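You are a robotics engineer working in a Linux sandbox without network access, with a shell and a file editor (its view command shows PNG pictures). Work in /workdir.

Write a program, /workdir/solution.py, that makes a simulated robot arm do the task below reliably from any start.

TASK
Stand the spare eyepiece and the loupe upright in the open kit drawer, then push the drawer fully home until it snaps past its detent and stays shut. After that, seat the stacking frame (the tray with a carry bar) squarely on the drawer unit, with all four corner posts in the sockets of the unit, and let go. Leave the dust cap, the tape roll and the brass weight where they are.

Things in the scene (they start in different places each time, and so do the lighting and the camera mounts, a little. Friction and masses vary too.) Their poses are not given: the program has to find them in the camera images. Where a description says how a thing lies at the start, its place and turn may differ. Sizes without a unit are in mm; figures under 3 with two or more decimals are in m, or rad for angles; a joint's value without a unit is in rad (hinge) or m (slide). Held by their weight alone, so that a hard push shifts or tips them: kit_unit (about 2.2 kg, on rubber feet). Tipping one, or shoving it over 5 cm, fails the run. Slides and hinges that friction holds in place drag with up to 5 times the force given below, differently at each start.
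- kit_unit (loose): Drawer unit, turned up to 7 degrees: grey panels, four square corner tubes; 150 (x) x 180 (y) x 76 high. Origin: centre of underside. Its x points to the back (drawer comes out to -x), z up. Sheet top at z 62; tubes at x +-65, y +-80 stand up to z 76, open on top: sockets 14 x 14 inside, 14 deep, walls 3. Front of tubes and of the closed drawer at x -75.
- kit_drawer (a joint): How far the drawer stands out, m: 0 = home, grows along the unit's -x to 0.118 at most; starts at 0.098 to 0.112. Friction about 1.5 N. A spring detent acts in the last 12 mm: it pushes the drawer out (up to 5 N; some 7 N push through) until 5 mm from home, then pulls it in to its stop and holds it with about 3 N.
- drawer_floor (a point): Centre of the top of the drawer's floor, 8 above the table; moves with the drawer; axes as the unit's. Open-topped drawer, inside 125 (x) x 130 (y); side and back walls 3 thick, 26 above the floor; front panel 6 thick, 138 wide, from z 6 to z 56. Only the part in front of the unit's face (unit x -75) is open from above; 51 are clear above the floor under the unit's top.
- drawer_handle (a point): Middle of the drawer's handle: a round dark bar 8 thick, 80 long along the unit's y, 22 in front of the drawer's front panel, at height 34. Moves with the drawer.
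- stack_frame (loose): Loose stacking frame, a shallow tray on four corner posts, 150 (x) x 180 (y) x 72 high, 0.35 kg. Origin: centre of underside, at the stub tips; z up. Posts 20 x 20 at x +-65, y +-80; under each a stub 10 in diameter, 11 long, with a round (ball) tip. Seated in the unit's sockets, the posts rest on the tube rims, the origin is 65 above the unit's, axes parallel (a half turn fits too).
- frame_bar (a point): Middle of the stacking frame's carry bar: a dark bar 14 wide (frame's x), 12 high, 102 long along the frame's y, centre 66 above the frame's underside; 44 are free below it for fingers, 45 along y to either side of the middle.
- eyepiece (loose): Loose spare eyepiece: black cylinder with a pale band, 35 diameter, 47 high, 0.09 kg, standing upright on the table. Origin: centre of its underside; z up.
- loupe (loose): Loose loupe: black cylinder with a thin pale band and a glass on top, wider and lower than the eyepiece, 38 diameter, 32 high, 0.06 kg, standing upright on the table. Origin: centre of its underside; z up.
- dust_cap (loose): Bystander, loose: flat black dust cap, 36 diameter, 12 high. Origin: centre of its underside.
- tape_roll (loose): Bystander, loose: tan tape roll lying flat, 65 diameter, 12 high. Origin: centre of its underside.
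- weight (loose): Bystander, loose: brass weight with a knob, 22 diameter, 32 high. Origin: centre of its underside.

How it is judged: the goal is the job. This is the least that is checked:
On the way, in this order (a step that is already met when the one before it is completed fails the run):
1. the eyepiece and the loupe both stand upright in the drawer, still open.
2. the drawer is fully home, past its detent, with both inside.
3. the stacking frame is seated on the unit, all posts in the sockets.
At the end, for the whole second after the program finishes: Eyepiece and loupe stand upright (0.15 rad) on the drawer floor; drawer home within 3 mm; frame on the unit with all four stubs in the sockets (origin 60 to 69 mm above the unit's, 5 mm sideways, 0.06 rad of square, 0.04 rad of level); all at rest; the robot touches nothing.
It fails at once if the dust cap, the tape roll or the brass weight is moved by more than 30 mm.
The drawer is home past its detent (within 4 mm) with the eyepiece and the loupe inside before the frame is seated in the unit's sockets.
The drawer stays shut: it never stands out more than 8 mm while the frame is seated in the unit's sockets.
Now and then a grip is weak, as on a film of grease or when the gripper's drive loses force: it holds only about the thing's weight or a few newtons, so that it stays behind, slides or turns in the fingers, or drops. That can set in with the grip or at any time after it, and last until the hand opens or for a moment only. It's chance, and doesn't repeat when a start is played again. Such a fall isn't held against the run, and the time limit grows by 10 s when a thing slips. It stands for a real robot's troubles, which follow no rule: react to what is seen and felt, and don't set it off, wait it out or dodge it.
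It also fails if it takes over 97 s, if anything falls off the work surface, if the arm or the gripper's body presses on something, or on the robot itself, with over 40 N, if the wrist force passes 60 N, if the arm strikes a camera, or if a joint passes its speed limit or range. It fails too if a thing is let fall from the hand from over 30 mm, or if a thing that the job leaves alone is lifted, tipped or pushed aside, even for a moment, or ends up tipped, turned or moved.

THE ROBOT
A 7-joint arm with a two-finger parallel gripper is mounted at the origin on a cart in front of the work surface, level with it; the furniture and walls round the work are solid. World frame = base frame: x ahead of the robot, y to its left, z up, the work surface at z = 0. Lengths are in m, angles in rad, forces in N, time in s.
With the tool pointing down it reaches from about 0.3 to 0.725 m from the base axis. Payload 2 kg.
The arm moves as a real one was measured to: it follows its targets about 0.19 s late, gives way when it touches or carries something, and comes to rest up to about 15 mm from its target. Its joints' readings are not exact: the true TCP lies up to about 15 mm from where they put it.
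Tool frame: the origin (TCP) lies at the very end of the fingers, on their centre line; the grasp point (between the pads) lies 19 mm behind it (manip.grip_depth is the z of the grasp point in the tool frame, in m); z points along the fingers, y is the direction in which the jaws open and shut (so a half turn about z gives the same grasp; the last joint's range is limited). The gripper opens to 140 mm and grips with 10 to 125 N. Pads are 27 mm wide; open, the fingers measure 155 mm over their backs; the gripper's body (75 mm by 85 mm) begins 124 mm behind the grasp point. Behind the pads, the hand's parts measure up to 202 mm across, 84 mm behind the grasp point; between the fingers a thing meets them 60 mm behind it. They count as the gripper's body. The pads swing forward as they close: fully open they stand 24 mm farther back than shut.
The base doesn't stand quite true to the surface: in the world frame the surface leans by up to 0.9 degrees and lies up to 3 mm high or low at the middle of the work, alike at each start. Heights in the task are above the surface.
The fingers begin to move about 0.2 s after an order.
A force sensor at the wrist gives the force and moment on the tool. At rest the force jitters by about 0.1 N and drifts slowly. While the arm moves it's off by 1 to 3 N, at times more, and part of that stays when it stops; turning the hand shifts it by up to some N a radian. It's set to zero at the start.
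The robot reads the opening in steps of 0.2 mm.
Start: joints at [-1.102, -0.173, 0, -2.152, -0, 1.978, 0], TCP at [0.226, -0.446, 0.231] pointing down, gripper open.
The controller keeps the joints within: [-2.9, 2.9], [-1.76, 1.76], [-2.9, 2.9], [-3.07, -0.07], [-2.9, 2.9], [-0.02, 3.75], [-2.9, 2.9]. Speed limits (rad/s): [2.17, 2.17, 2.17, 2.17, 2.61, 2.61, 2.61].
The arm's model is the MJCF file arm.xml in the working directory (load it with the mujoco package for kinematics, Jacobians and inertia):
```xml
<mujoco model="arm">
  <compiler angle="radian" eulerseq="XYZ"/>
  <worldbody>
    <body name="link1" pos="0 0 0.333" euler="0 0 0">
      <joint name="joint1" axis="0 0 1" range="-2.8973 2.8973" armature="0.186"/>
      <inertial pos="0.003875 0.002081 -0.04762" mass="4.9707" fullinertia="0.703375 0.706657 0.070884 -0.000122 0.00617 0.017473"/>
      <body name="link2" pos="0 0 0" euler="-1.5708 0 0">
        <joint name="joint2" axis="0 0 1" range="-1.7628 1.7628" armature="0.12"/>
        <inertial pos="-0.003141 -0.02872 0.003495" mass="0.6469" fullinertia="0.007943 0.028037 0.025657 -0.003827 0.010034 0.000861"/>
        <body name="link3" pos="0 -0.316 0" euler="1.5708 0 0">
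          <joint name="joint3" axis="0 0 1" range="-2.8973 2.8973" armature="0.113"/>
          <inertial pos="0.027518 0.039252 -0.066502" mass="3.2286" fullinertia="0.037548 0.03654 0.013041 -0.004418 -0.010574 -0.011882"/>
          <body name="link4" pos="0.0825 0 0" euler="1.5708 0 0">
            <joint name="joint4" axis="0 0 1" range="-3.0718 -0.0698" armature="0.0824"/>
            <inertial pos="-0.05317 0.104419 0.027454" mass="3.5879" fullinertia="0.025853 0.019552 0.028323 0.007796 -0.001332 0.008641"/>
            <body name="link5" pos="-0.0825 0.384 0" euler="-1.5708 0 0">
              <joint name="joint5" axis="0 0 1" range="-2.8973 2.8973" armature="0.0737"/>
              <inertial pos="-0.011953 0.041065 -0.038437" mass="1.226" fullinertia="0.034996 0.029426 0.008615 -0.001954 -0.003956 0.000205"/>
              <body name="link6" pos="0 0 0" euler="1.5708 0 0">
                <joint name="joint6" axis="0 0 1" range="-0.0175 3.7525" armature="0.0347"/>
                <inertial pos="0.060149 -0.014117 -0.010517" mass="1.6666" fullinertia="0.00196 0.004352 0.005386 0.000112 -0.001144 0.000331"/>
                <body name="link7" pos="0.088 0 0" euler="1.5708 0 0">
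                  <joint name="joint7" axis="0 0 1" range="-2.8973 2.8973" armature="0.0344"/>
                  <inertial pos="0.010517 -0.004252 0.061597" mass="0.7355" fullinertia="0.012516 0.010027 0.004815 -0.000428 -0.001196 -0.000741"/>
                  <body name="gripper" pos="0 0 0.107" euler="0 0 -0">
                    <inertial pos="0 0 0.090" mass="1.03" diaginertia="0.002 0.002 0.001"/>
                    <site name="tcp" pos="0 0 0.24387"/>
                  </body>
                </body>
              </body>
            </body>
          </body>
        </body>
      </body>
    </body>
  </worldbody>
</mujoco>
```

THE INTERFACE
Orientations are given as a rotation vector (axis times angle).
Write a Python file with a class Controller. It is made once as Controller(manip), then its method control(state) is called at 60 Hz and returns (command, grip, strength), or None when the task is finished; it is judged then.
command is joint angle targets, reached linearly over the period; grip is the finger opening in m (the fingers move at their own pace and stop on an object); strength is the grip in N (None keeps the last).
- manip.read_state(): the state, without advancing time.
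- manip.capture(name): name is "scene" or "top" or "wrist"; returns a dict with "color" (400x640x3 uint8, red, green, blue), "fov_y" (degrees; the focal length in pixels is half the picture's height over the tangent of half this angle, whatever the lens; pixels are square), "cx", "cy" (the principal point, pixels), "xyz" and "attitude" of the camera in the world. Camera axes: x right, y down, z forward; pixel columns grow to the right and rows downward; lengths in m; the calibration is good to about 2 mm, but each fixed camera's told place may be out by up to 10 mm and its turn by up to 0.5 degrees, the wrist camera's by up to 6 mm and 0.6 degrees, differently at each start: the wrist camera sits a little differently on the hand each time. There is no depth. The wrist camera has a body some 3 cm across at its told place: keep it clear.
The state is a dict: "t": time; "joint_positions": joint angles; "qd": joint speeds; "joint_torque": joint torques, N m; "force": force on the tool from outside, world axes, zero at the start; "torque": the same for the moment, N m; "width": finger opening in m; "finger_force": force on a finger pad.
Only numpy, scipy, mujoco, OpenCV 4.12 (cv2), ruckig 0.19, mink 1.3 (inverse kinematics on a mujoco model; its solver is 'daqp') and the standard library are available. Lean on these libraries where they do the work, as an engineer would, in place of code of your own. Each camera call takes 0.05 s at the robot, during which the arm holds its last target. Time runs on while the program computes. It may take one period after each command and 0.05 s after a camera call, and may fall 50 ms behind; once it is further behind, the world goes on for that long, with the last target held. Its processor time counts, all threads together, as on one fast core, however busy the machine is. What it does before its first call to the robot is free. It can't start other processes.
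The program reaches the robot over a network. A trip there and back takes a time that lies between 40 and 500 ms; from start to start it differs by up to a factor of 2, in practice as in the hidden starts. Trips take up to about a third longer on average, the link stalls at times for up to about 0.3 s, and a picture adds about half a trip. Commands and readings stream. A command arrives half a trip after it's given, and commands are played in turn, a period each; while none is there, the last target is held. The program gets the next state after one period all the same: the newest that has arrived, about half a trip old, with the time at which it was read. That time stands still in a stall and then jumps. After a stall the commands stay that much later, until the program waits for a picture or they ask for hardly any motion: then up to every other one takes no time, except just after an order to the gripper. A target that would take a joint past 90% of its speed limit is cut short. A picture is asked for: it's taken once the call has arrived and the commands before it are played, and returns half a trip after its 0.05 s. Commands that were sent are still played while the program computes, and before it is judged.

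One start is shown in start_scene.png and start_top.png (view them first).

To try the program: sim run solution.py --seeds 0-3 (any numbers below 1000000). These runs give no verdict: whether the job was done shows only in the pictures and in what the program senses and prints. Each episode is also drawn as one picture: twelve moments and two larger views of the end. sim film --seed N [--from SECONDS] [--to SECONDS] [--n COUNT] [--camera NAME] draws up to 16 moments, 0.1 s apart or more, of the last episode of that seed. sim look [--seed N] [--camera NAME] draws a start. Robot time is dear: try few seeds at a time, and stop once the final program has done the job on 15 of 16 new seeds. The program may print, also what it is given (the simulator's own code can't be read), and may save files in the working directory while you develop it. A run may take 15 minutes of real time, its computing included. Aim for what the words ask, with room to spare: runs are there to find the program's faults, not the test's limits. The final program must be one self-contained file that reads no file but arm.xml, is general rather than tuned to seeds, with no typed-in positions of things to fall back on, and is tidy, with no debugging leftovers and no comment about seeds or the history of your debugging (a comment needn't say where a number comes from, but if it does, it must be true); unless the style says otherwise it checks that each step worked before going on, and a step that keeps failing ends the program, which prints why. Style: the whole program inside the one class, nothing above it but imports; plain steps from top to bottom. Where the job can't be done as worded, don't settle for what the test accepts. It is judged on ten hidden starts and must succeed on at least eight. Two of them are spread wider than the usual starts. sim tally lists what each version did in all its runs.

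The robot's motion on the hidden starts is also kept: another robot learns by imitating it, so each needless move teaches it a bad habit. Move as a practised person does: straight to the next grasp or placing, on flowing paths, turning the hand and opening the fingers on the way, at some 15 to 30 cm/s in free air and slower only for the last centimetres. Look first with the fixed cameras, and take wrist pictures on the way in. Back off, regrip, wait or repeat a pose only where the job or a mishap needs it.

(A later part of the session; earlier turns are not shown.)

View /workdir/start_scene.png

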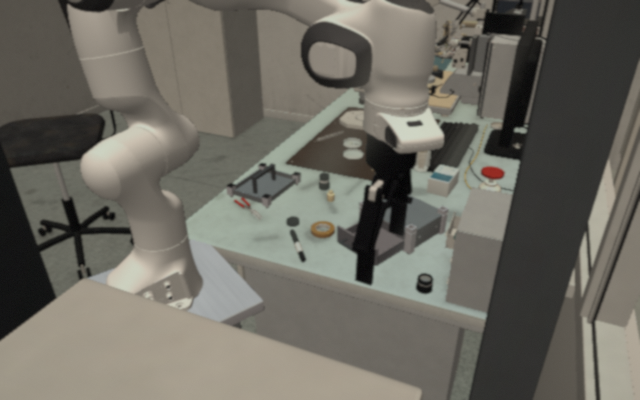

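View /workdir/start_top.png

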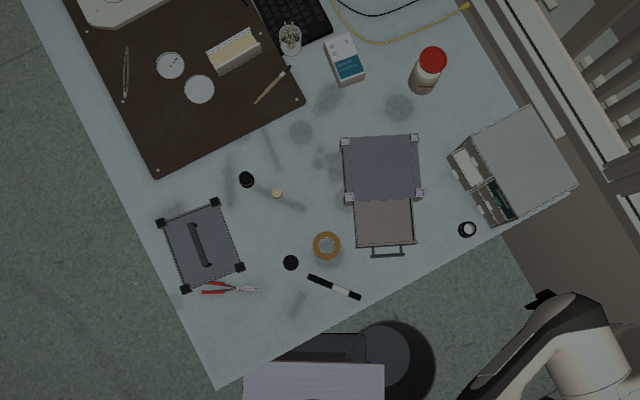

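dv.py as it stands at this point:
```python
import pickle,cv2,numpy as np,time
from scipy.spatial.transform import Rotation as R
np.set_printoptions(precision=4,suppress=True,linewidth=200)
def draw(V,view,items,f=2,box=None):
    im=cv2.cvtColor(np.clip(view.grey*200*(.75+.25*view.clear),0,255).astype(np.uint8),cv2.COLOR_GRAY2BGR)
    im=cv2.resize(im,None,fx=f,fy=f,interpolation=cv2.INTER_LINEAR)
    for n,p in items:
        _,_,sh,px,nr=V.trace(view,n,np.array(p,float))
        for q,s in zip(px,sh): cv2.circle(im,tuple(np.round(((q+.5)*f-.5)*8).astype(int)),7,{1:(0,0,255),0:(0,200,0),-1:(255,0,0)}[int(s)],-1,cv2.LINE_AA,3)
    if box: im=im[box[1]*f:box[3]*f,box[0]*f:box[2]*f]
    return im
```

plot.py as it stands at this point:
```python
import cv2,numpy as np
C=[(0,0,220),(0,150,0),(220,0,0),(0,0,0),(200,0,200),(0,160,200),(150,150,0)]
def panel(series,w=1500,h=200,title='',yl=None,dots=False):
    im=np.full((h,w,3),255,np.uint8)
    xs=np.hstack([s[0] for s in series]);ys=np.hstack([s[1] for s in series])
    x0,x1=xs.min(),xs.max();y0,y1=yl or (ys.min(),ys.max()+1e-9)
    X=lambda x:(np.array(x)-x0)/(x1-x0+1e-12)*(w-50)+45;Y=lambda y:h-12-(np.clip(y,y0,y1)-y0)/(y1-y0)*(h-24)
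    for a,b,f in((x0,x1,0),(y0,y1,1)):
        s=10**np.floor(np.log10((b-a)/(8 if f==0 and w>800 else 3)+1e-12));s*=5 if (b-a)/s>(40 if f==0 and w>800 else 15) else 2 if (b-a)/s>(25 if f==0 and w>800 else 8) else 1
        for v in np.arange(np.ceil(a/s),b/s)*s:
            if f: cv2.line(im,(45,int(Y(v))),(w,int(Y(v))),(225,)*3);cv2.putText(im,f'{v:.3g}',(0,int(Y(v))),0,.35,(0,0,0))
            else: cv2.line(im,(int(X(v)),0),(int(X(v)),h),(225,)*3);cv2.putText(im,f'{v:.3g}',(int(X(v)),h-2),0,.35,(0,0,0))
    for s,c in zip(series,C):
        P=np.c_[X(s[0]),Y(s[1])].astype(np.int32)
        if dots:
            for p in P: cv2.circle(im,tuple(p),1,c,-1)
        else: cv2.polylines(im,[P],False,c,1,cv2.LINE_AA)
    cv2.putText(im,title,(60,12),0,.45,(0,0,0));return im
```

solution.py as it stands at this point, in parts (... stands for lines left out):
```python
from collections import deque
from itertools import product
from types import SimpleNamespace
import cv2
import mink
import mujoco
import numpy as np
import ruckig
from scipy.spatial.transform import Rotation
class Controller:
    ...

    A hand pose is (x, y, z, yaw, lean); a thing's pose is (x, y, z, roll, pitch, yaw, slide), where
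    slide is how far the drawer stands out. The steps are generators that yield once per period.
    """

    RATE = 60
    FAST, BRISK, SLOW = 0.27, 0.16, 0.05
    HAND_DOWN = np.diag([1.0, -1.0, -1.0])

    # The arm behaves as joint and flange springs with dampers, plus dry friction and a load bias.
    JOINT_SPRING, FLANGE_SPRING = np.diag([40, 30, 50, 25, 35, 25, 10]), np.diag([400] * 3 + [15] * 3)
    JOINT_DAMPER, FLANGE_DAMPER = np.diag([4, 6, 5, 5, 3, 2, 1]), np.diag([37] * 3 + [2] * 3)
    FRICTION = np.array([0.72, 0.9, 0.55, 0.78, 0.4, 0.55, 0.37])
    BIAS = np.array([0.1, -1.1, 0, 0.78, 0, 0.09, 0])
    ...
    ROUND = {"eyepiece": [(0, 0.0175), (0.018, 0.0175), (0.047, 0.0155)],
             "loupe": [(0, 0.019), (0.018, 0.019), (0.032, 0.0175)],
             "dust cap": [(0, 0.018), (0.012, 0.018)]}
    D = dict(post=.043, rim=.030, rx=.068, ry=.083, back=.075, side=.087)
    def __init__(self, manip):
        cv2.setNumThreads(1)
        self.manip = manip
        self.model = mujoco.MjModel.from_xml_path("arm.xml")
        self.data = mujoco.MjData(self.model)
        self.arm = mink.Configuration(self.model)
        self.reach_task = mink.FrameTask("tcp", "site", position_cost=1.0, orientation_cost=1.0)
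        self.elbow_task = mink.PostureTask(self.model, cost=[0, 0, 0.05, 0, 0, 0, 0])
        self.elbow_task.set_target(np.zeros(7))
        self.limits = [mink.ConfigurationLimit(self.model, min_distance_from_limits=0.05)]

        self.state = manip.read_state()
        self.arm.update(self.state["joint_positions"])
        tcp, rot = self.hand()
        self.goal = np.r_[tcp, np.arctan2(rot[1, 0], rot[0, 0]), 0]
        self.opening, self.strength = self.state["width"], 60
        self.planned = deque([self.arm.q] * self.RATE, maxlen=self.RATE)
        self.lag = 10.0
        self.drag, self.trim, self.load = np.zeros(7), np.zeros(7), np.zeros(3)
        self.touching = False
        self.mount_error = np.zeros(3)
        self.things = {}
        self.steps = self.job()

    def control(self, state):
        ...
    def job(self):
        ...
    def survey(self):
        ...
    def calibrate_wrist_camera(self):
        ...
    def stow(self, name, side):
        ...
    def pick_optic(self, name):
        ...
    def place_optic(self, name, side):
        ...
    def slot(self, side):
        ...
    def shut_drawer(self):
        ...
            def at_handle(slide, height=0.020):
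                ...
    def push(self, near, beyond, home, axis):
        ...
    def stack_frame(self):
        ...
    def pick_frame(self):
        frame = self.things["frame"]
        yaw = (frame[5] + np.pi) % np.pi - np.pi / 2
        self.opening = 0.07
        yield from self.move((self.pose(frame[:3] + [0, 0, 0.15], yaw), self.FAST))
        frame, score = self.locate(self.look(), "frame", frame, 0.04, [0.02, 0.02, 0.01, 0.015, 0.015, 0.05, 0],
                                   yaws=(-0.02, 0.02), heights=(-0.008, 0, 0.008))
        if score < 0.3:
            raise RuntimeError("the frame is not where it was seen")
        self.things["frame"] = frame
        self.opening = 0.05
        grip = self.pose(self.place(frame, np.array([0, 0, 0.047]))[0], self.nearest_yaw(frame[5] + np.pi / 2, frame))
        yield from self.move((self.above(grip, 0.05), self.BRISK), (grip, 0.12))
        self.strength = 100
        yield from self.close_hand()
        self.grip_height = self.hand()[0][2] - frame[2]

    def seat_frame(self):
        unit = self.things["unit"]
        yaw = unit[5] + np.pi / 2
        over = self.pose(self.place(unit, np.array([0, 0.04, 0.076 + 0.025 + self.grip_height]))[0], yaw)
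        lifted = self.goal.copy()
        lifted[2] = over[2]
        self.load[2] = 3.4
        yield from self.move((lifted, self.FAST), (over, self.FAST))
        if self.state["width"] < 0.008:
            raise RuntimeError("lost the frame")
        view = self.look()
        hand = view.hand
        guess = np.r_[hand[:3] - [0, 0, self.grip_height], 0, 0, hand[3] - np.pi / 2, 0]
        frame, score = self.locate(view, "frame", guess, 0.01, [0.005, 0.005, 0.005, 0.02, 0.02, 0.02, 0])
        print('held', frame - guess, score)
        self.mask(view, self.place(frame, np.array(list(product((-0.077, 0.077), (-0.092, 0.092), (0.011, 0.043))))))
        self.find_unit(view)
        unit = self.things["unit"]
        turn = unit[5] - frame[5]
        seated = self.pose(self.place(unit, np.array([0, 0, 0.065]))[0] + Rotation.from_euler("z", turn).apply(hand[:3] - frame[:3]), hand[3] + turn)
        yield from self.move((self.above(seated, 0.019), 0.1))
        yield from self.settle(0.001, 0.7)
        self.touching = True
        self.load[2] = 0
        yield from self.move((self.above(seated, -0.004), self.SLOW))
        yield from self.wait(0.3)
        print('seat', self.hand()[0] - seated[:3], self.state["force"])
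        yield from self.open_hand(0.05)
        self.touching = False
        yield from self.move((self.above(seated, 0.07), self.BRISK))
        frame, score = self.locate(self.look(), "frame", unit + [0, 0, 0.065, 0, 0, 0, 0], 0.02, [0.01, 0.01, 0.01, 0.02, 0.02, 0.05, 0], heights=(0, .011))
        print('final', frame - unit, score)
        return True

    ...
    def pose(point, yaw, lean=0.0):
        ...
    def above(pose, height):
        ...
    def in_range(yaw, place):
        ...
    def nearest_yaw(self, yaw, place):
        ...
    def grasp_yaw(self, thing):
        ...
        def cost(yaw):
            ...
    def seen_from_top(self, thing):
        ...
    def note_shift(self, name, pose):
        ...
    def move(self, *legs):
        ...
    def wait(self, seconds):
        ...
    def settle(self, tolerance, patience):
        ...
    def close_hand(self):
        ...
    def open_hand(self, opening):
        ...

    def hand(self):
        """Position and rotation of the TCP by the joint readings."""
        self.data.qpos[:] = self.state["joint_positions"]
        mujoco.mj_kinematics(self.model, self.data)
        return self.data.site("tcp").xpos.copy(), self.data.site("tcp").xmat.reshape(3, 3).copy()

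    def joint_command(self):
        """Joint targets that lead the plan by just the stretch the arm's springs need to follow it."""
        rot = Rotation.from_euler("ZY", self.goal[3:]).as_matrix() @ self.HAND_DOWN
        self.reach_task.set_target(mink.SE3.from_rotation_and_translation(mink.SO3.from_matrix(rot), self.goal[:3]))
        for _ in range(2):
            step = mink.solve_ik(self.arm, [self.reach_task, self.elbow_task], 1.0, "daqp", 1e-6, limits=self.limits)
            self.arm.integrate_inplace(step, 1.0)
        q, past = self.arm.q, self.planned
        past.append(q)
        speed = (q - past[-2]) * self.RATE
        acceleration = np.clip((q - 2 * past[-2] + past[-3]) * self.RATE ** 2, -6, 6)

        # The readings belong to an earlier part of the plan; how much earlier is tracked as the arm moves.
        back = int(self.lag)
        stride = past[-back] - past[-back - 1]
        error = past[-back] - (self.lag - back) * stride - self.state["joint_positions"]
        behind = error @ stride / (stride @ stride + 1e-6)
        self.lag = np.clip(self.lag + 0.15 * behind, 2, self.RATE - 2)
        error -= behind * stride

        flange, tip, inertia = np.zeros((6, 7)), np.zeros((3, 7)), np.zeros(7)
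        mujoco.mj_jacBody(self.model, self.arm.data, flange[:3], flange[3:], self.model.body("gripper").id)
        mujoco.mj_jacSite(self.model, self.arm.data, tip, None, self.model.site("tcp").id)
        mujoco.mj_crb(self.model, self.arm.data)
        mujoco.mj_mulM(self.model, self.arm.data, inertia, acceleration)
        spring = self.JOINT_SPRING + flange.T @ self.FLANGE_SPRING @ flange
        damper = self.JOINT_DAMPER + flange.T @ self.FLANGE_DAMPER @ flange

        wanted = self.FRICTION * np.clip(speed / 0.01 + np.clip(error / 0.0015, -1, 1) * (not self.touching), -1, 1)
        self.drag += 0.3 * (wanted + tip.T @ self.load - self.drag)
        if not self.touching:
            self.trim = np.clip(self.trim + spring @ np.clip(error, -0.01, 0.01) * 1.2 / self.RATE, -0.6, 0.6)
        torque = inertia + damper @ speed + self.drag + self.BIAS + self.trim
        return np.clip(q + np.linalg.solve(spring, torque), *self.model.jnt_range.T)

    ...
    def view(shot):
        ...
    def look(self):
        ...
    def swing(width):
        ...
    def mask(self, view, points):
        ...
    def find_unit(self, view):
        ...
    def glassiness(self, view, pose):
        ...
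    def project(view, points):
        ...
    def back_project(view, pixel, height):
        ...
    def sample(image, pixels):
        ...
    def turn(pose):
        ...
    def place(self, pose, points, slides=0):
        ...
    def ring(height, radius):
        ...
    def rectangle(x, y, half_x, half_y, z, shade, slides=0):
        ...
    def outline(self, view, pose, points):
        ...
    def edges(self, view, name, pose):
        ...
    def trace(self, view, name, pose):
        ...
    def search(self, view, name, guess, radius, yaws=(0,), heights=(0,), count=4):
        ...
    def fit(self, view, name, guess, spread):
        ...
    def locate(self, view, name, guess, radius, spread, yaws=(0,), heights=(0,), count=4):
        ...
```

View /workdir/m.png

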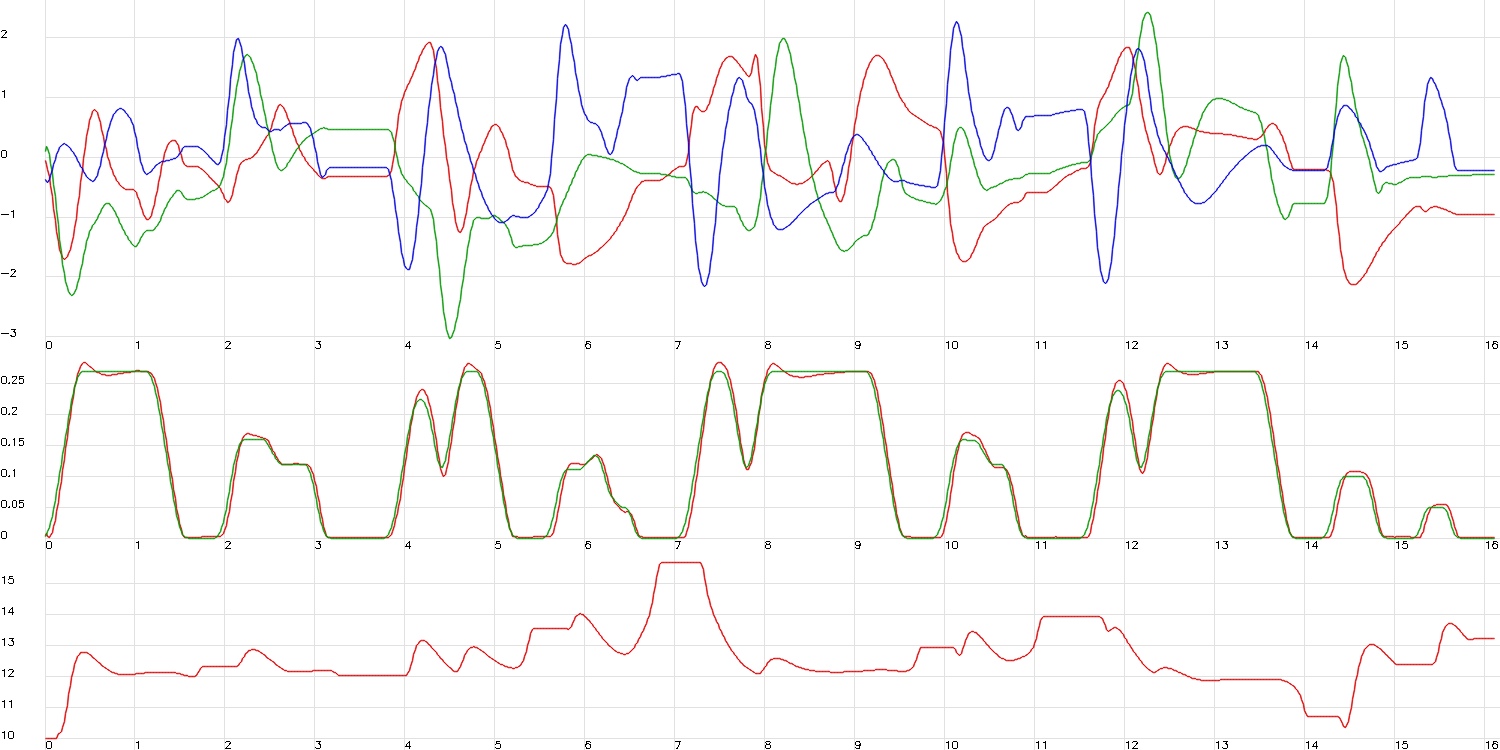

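```bash
cd /workdir; python - <<'E'
s=open('solution.py').read()
s=s.replace("""        self.planned = deque([self.arm.q] * self.RATE, maxlen=self.RATE)
""","""        self.command = self.arm.q
        self.planned = deque([self.solve_joints()] * self.RATE, maxlen=self.RATE)
""")
s=s.replace('''    def joint_command(self):
        """Joint targets that lead the plan by just the stretch the arm's springs need to follow it."""
''','''    def solve_joints(self):
''')
s=s.replace('''        q, past = self.arm.q, self.planned
''','''        return self.arm.q

    def joint_command(self):
        """Joint targets that lead the plan by just the stretch the arm's springs need to follow it."""
        q, past = self.solve_joints(), self.planned
''')
s=s.replace("stride @ stride + 1e-6","stride @ stride + 1e-5")
s=s.replace("(wanted + tip.T @ self.load - self.drag)","(wanted + self.BIAS + tip.T @ self.load - self.drag)").replace("self.drag + self.BIAS + self.trim","self.drag + self.trim")
s=s.replace("""        return np.clip(q + np.linalg.solve(spring, torque), *self.model.jnt_range.T)""","""        change = np.clip(q + np.linalg.solve(spring, torque), *self.model.jnt_range.T) - self.command
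        self.command = self.command + change / max(1, np.max(abs(change) * self.RATE / self.TOP_SPEED))
        return self.command""")
s=s.replace("    HAND_DOWN =","    TOP_SPEED = 0.85 * np.array([2.17] * 4 + [2.61] * 3)\n    HAND_DOWN =")
open('solution.py','w').write(s)
E
cat > tail.py <<'E'


import pickle as _p, time as _t, traceback as _tb, sys as _s
_Base = Controller
class _Manip:
    def __init__(s, m, c): s.m, s.c = m, c
    def read_state(s): return s.m.read_state()
    def capture(s, n):
        r = s.m.capture(n); s.c.pics.append(dict(r, name=n, st=s.m.read_state(), tick=len(s.c.log))); return r
class Controller(_Base):
    def __init__(s, manip):
        s.log, s.pics, s.fits = [], [], []
        super().__init__(_Manip(manip, s))
    def locate(s, view, name, guess, *a, **k):
        r = super().locate(view, name, guess, *a, **k)
        s.fits.append(dict(pic=len(s.pics) - 1, name=name, guess=guess.copy(), a=a, k=k, pose=r[0].copy(), score=r[1], xyz=view.xyz.copy(), rot=view.rot.copy(), clear=view.clear.astype(np.uint8)))
        return r
    def control(s, st):
        try: r = super().control(st)
        except Exception: _tb.print_exc(file=_s.stdout); r = None
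        s.log.append((st, s.command.copy(), s.goal.copy(), s.opening, s.lag, s.trim.copy(), s.load.copy()))
        if r is None:
            key = f"{s.pics[0]['xyz'][0] * 1e6:.0f}"
            print('log', key, 'mount', s.mount_error.round(4))
            _p.dump((s.log, s.pics, s.fits), open(f'/workdir/d/r{key}.pkl', 'wb'))
        return r
np.set_printoptions(precision=4, suppress=True, linewidth=200)
E
cat > go.sh <<'E'
cat solution.py tail.py > dev.py; sim run dev.py --seeds $1
E
python armsim.py | tail -2; sh go.sh 1
```

```text
6 11 grasp[-0.1  0.2 -0.2] place[-0.3 -0.3  0.9] frame[-0.1 -0.3  0.5] hover[-1.  -0.7 -0.2] hover2[-0.6 -0.3 -0.2] seat[-0.2 -0.4 -0.1] 1.57 0.3
7 10 grasp[-0.3  0.2 -0.3] place[-0.4  0.   1.1] frame[-0.3 -0.2  0.6] hover[-1.2 -0.4 -0.1] hover2[-0.8 -0.4 -0. ] seat[-0.7 -0.4 -0.1] 1.56 0.4
seed 1: ran (30.82 s, 0.64 s of it while the program computed)
  peaks (forces smoothed over 0.04 s; joint_speed as a share of its limit): {'wrist_N': 12.76, 'joint_speed': 0.59}
  printed:
    unit [ 0.6717 -0.1564  0.0119 -0.0291 -0.002   0.1244  0.1015] 0.5475610803208143
    unit [ 0.6722 -0.1576  0.0114 -0.0344 -0.0038  0.1209  0.1021] 0.5758374989848829
    loupe placed 0.6233137229833066 [ 0.0019  0.0027 -0.0013]
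    unit [ 0.6739 -0.1551  0.0133 -0.0305 -0.0061  0.1224  0.1018] 0.5769572175462944
    unit [ 0.6741 -0.1559  0.013  -0.0302 -0.0097  0.1199  0.1022] 0.6034496382775236
    eyepiece placed 0.5672046174422788 [-0.0001  0.0036 -0.0009]
    unit [ 0.6746 -0.1571  0.0117 -0.0308 -0.0078  0.1217  0.0002] 0.6072981360000729
    drawer [ 0.6746 -0.1571  0.0117 -0.0308 -0.0078  0.1217  0.0002]
    held [ 0.0009 -0.0008 -0.0027  0.0076 -0.0128  0.0036  0.    ] 0.4525941712382192
    unit [ 0.6766 -0.1575  0.0128 -0.021  -0.0093  0.1123  0.0002] 0.3953579871832504
    seat [-0.0004  0.0005 -0.0014] [-3.6849  3.0877  2.7096]
    final [-0.0004  0.0001  0.0636  0.0174 -0.0118 -0.0014  0.    ] 0.49288023378680246
    Done: optics stowed, drawer shut, frame seated.
    log 337185 mount [ 0.0037 -0.0034  0.0006]
seed 1 drawn, picture: /workdir/pics/film_5_1.png
1 run
```

View /workdir/pics/film_5_1.png

```bash
cd /workdir; cat > show.py <<'E'
import sys,mujoco
from dv import *
from plot import *
from solution import Controller
C=Controller.__new__(Controller)
def load(k): return pickle.load(open(f'd/r{k}.pkl','rb'))
def fitview(pics,f):
    v=C.view(pics[f['pic']]);v.xyz,v.rot,v.clear=f['xyz'],f['rot'],f['clear'].astype(np.float32);return v
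m=mujoco.MjModel.from_xml_path('arm.xml');d=mujoco.MjData(m)
def fk(q): d.qpos[:]=q;mujoco.mj_kinematics(m,d);return d.site_xpos[0].copy()
def curves(log,a=0,b=1e9):
    L=[(i,l) for i,l in enumerate(log) if a<=l[0]['t']<=b];t=np.array([l[0]['t'] for _,l in L])
    X=np.array([fk(l[0]['joint_positions']) for _,l in L]);G=np.array([log[max(0,i+1-round(l[4]))][2][:3] for i,l in L]);F=np.array([l[0]['force'] for _,l in L])
    V=[]
    for _,l in L:
        fk(l[0]['joint_positions']);mujoco.mj_comPos(m,d);J=np.zeros((3,7));mujoco.mj_jacSite(m,d,J,None,0);V.append(np.linalg.norm(J@l[0]['qd']))
    return np.vstack([panel([(t,X[:,k]) for k in range(3)],title='xyz'),panel([(t,1000*(X-G)[:,k]) for k in range(3)],title='err',yl=(-10,10),h=250),panel([(t,F[:,k]) for k in range(3)],title='F',h=250),
     panel([(t,np.array(V))],title='speed',h=150),panel([(t,np.array([l[0]['width']*1000 for _,l in L])),(t,np.array([l[0]['finger_force'] for _,l in L])),(t,np.array([l[4] for _,l in L]))],title='width, finger force, lag')])
if __name__=='__main__':
    log,pics,fits=load(sys.argv[1])
    cv2.imwrite('m2.png',curves(log,*map(float,sys.argv[2:])))
    ims=[]
    for i,p in enumerate(pics):
        fs=[f for f in fits if f['pic']==i]
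        im=cv2.resize(p['color'][...,::-1],None,fx=1,fy=1).copy()
        for f in fs:
            for q in C.trace(fitview(pics,f),f['name'],f['pose'])[3]: im[int(round(q[1])),int(round(q[0]))]=(0,0,255)
        cv2.putText(im,f"{i} t={p['st']['t']:.1f} "+' '.join(f"{f['name']} {f['score']:.2f}" for f in fs),(3,14),0,.5,(255,0,0));ims.append(im)
    while len(ims)%3:ims.append(ims[0]*0)
    cv2.imwrite('m.png',np.vstack([np.hstack(ims[i:i+3]) for i in range(0,len(ims),3)]))
E
python show.py 337185
```

View /workdir/m.png

View /workdir/m2.png

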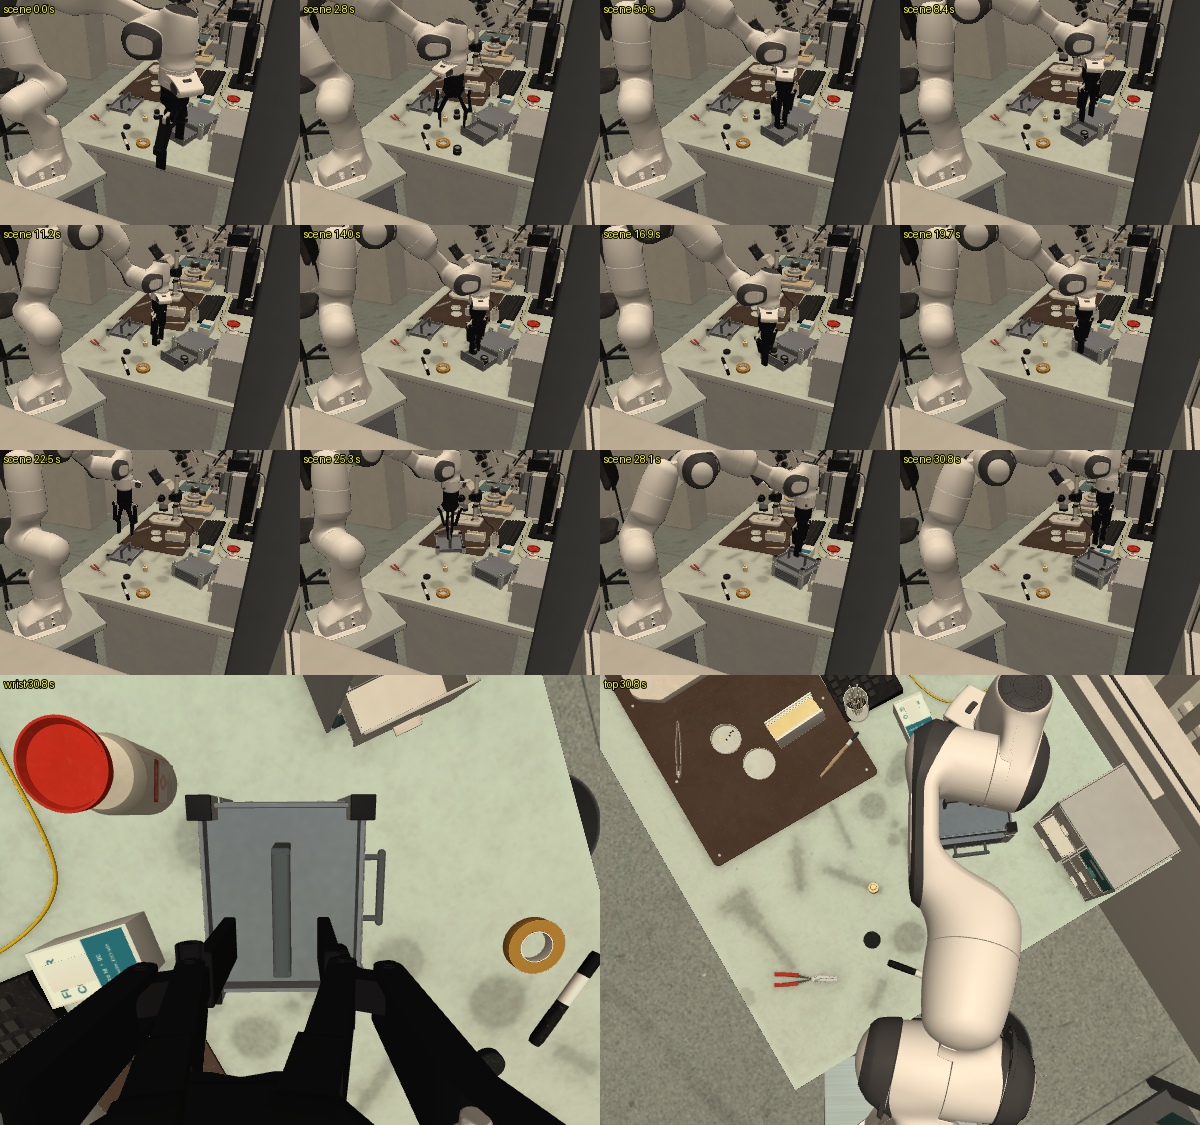

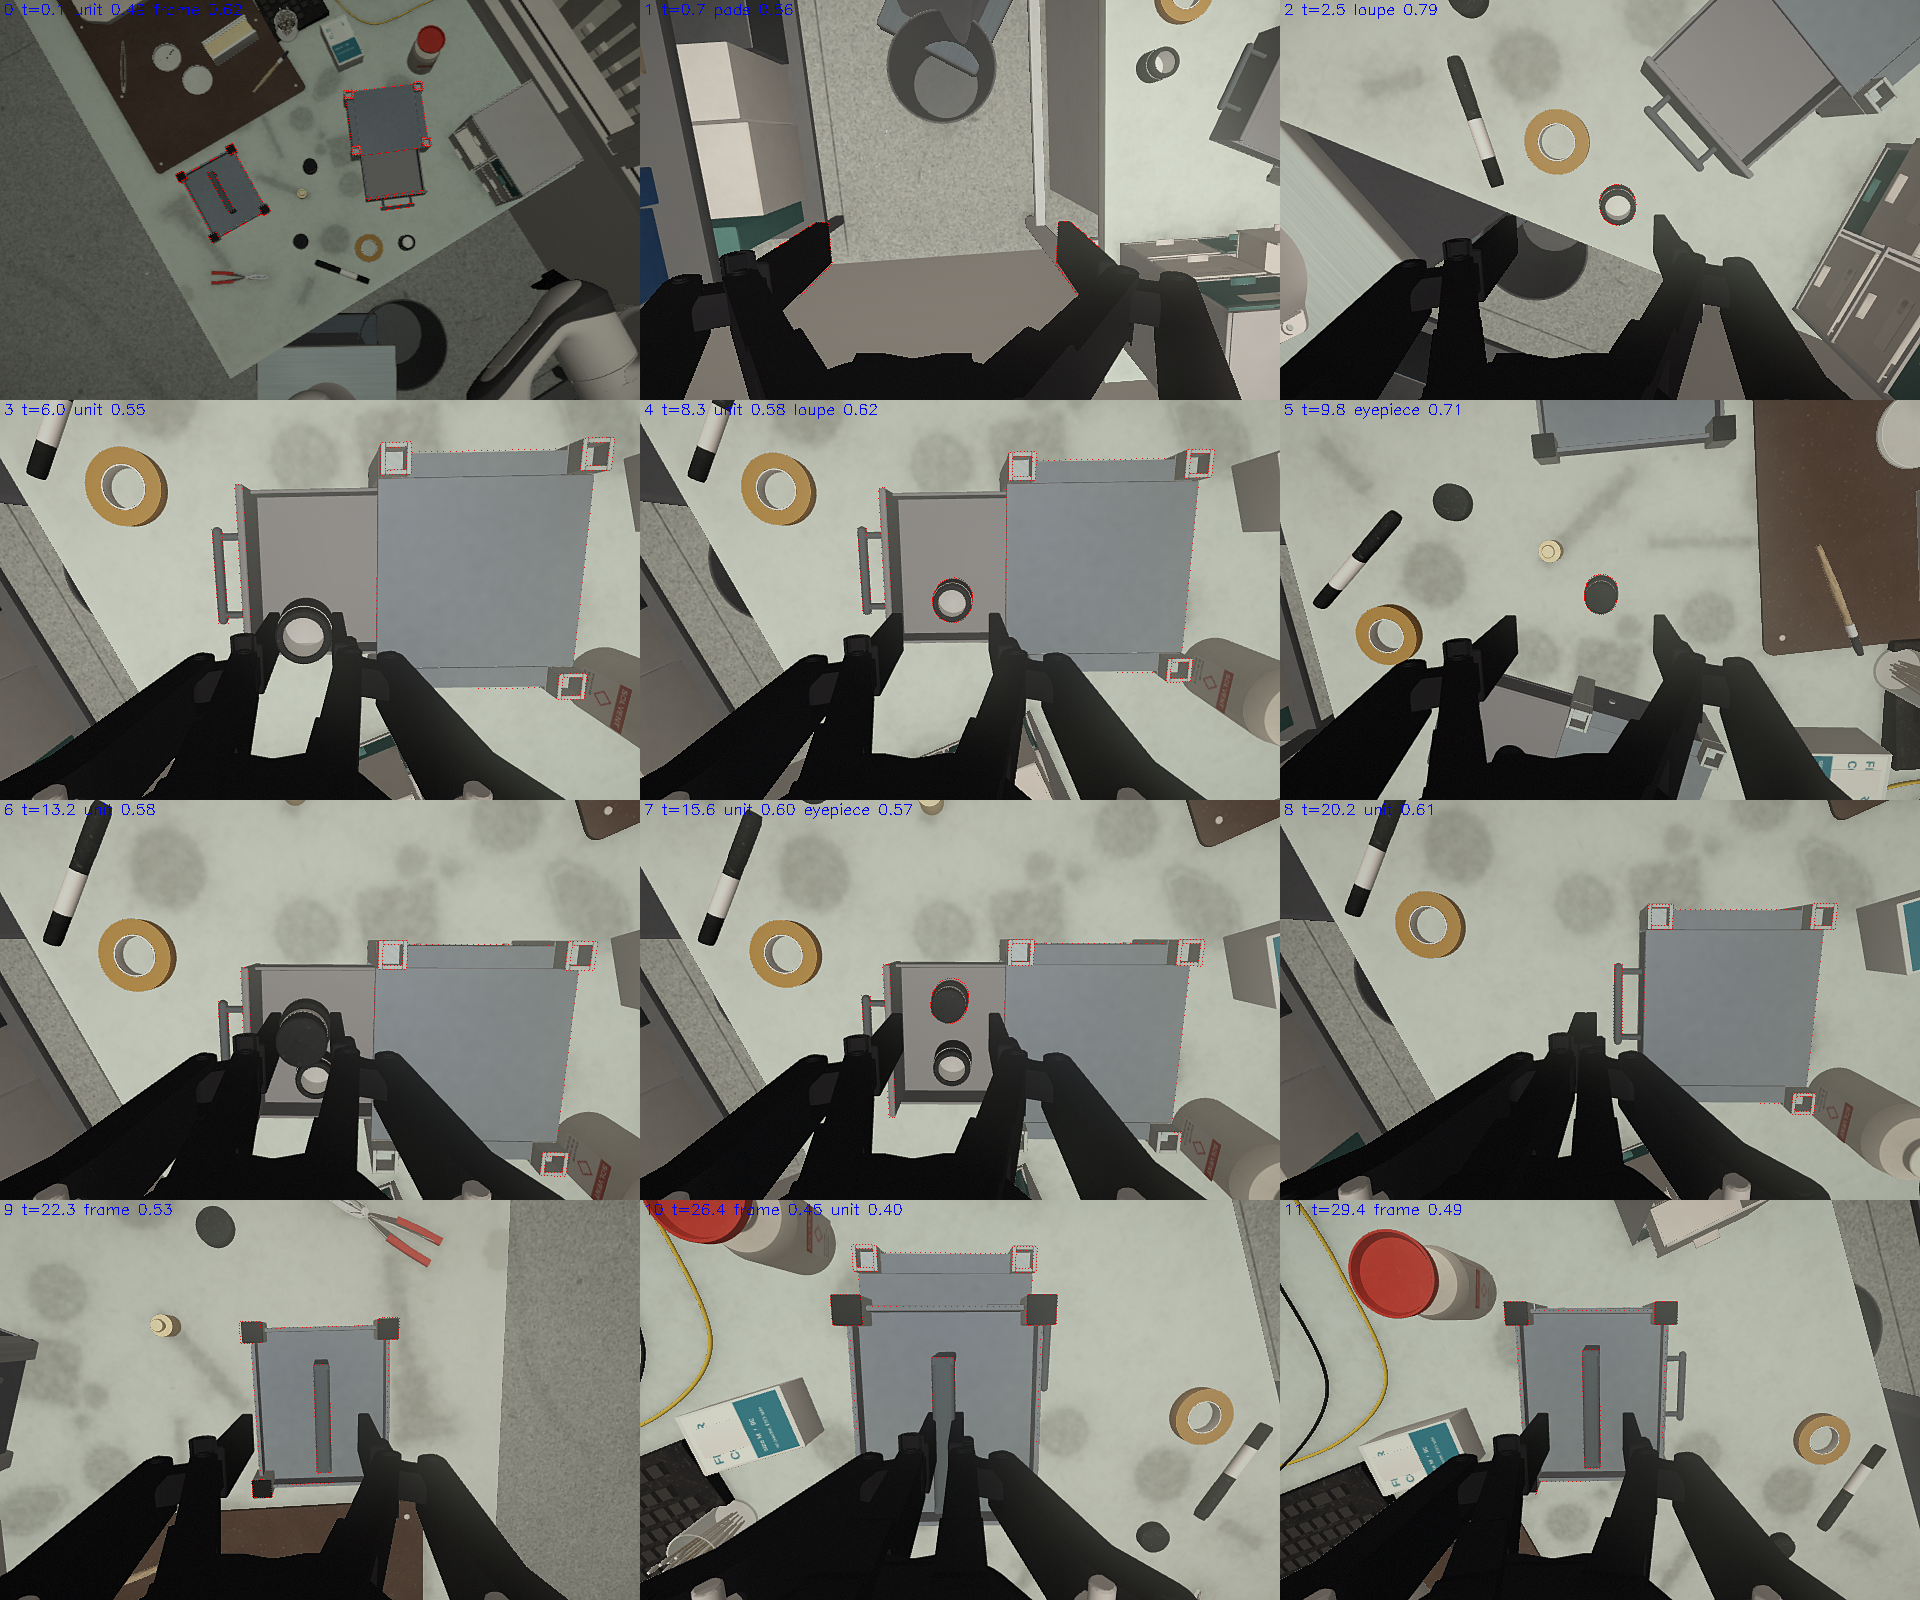

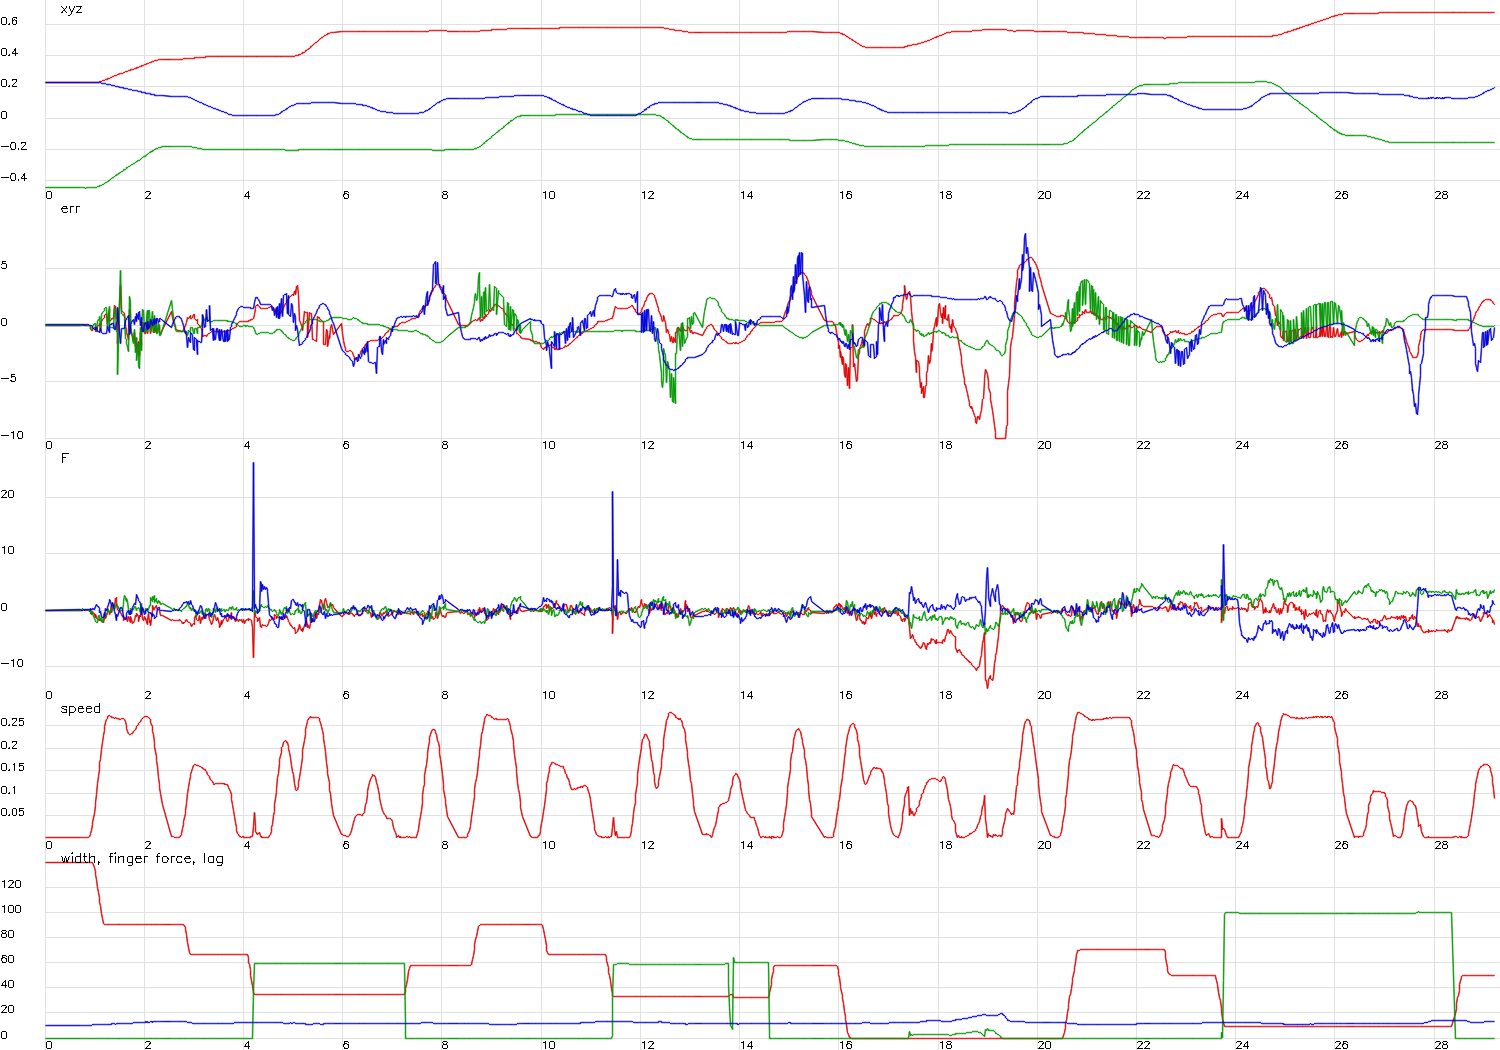

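```bash
cd /workdir; sed -i 's/self.state\["width"\] < 0.008/self.state["width"] < 0.004/; s/self.strength = 100/self.strength = 60/; s/self.state\["width"\], 60/self.state["width"], 40/' solution.py; sh go.sh 3-8
```

```text
seed 3: ran (15.58 s, 0.47 s of it while the program computed)
  peaks (forces smoothed over 0.04 s; joint_speed as a share of its limit): {'wrist_N': 6.0, 'joint_speed': 0.37}
  printed:
    unit [ 0.6267 -0.0016  0.0105 -0.0226 -0.0091  0.0337  0.0991] 0.5546875456493985
    unit [ 0.6269 -0.0026  0.0104 -0.0253 -0.0113  0.0319  0.0992] 0.5678660707960582
    eyepiece placed 0.4653619309275149 [0.0002 0.0041 0.    ]
    Stopped: lost the loupe.
    log 341906 mount [0.001  0.0007 0.0027]
seed 4: ran (16.81 s, 0.47 s of it while the program computed)
  peaks (forces smoothed over 0.04 s; joint_speed as a share of its limit): {'wrist_N': 13.3, 'joint_speed': 0.69}
  printed:
    unit [ 0.6721 -0.1224  0.0117 -0.0256 -0.0122 -0.082   0.1062] 0.5802354815079656
    unit [ 0.6725 -0.1233  0.0116 -0.0275 -0.0134 -0.0834  0.1064] 0.5912650121115595
    loupe placed 0.7404379052654037 [ 0.0032  0.0005 -0.0016]
    Stopped: lost the eyepiece.
    log 339860 mount [-0.0002  0.0008 -0.0045]
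seed 5: ran (31.34 s, 0.62 s of it while the program computed)
  peaks (forces smoothed over 0.04 s; joint_speed as a share of its limit): {'wrist_N': 14.08, 'joint_speed': 0.66}
  printed:
    unit [ 0.6511 -0.1176  0.0028  0.0023 -0.0011 -0.0431  0.1009] 0.39811791974104155
    unit [ 0.6508 -0.1215  0.012  -0.0217 -0.0127 -0.0426  0.0982] 0.6229176302485817
    loupe placed 0.6365697719383224 [-0.0003  0.0055 -0.002 ]
    unit [ 0.652  -0.1199  0.0132 -0.0225 -0.0147 -0.0437  0.0982] 0.5414893539383664
    unit [ 0.6526 -0.1207  0.0126 -0.0232 -0.0199 -0.0469  0.0988] 0.583992123511018
    eyepiece placed 0.5895288110302442 [-0.0021  0.0024 -0.0011]
    unit [ 0.6524 -0.1216  0.0127 -0.0228 -0.0128 -0.045  -0.0003] 0.619888423025185
    drawer [ 0.6524 -0.1216  0.0127 -0.0228 -0.0128 -0.045  -0.0003]
    held [ 0.0007 -0.002   0.0048  0.045  -0.0116 -0.0011  0.    ] 0.40391896481068645
    unit [ 0.6536 -0.1223  0.0129 -0.0068 -0.0142 -0.0523 -0.0003] 0.47640001397655235
    seat [ 0.0017  0.0019 -0.0023] [-1.4098 -1.7419  0.8598]
    final [-0.     -0.0024  0.0632  0.0062 -0.0046  0.0009  0.    ] 0.5184904089266081
    Done: optics stowed, drawer shut, frame seated.
    log 314692 mount [-0.0033  0.0023 -0.0022]
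seed 6: ran (15.12 s, 0.46 s of it while the program computed)
  peaks (forces smoothed over 0.04 s; joint_speed as a share of its limit): {'wrist_N': 6.69, 'joint_speed': 0.45}
  printed:
    unit [ 0.6539 -0.0894  0.0116 -0.024  -0.0069 -0.0133  0.1108] 0.5693485711039383
    unit [ 0.6548 -0.0905  0.0109 -0.0277 -0.0111 -0.0156  0.1118] 0.6035114017069785
    loupe placed 0.7311546572134164 [-0.001  -0.0024 -0.0018]
    Stopped: lost the eyepiece.
    log 320813 mount [0.0018 0.0025 0.0044]
seed 7: ran (22.78 s, 0.59 s of it while the program computed)
  peaks (forces smoothed over 0.04 s; joint_speed as a share of its limit): {'wrist_N': 12.07, 'joint_speed': 0.42}
  printed:
    unit [ 0.6964 -0.1616  0.0128 -0.0317 -0.0126 -0.0477  0.1013] 0.5795831115473026
    unit [ 0.6973 -0.1626  0.0122 -0.0324 -0.0163 -0.0485  0.102 ] 0.6218066603588093
    loupe placed 0.640903531503165 [ 0.0023  0.0036 -0.0014]
    unit [ 0.699  -0.1606  0.0143 -0.031  -0.0169 -0.0482  0.1018] 0.6087556542403814
    unit [ 0.6995 -0.1612  0.0137 -0.0279 -0.0206 -0.0486  0.1023] 0.6319619613663422
    eyepiece placed 0.5625201486451654 [-0.0001  0.0059 -0.0008]
    unit [ 0.6996 -0.1613  0.0144 -0.0331 -0.0199 -0.0538  0.0007] 0.15989744607685943
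    Stopped: the drawer unit is not where it was seen.
    log 336883 mount [ 0.0018 -0.0006  0.0013]
seed 8: ran (34.83 s, 0.62 s of it while the program computed)
  peaks (forces smoothed over 0.04 s; joint_speed as a share of its limit): {'wrist_N': 13.62, 'joint_speed': 0.42}
  printed:
    unit [ 0.6784 -0.1375  0.0122 -0.0271 -0.0119  0.0779  0.1095] 0.6142246002478926
    unit [ 0.6788 -0.1385  0.0121 -0.0305 -0.014   0.0754  0.1098] 0.6553984288913259
    loupe placed 0.6422836754022385 [ 0.0045  0.0009 -0.0013]
    unit [ 0.6797 -0.1362  0.0142 -0.026  -0.0148  0.0774  0.1092] 0.7018486460058307
    unit [ 0.6803 -0.1372  0.0135 -0.0276 -0.0189  0.0748  0.1101] 0.6874253033053311
    eyepiece placed 0.595186231799527 [ 0.0013  0.0068 -0.0012]
    unit [ 0.6887 -0.1369  0.0134 -0.0295 -0.0142  0.0696 -0.0004] 0.6911595802199876
    drawer [ 0.6887 -0.1369  0.0134 -0.0295 -0.0142  0.0696 -0.0004]
    held [ 0.0005  0.0016  0.0006  0.0033 -0.0083 -0.0029  0.    ] 0.49743953825701465
    unit [ 0.6928 -0.1393  0.0003 -0.0198 -0.0169  0.0658 -0.0004] 0.46661770379813694
    seat [-0.0022  0.0014  0.0091] [-1.8789  3.9745  7.2877]
    final [-0.0032  0.0006  0.0757  0.0176  0.0039 -0.0013  0.    ] 0.5189261929570204
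    Done: optics stowed, drawer shut, frame seated.
    log 314820 mount [ 0.0027 -0.0008  0.0012]
seed 3 drawn, picture: /workdir/pics/film_11_3.png
seed 4 drawn, picture: /workdir/pics/film_11_4.png
seed 5 drawn, picture: /workdir/pics/film_11_5.png
seed 6 drawn, picture: /workdir/pics/film_11_6.png
seed 7 drawn, picture: /workdir/pics/film_11_7.png
seed 8 drawn, picture: /workdir/pics/film_11_8.png
6 run
```

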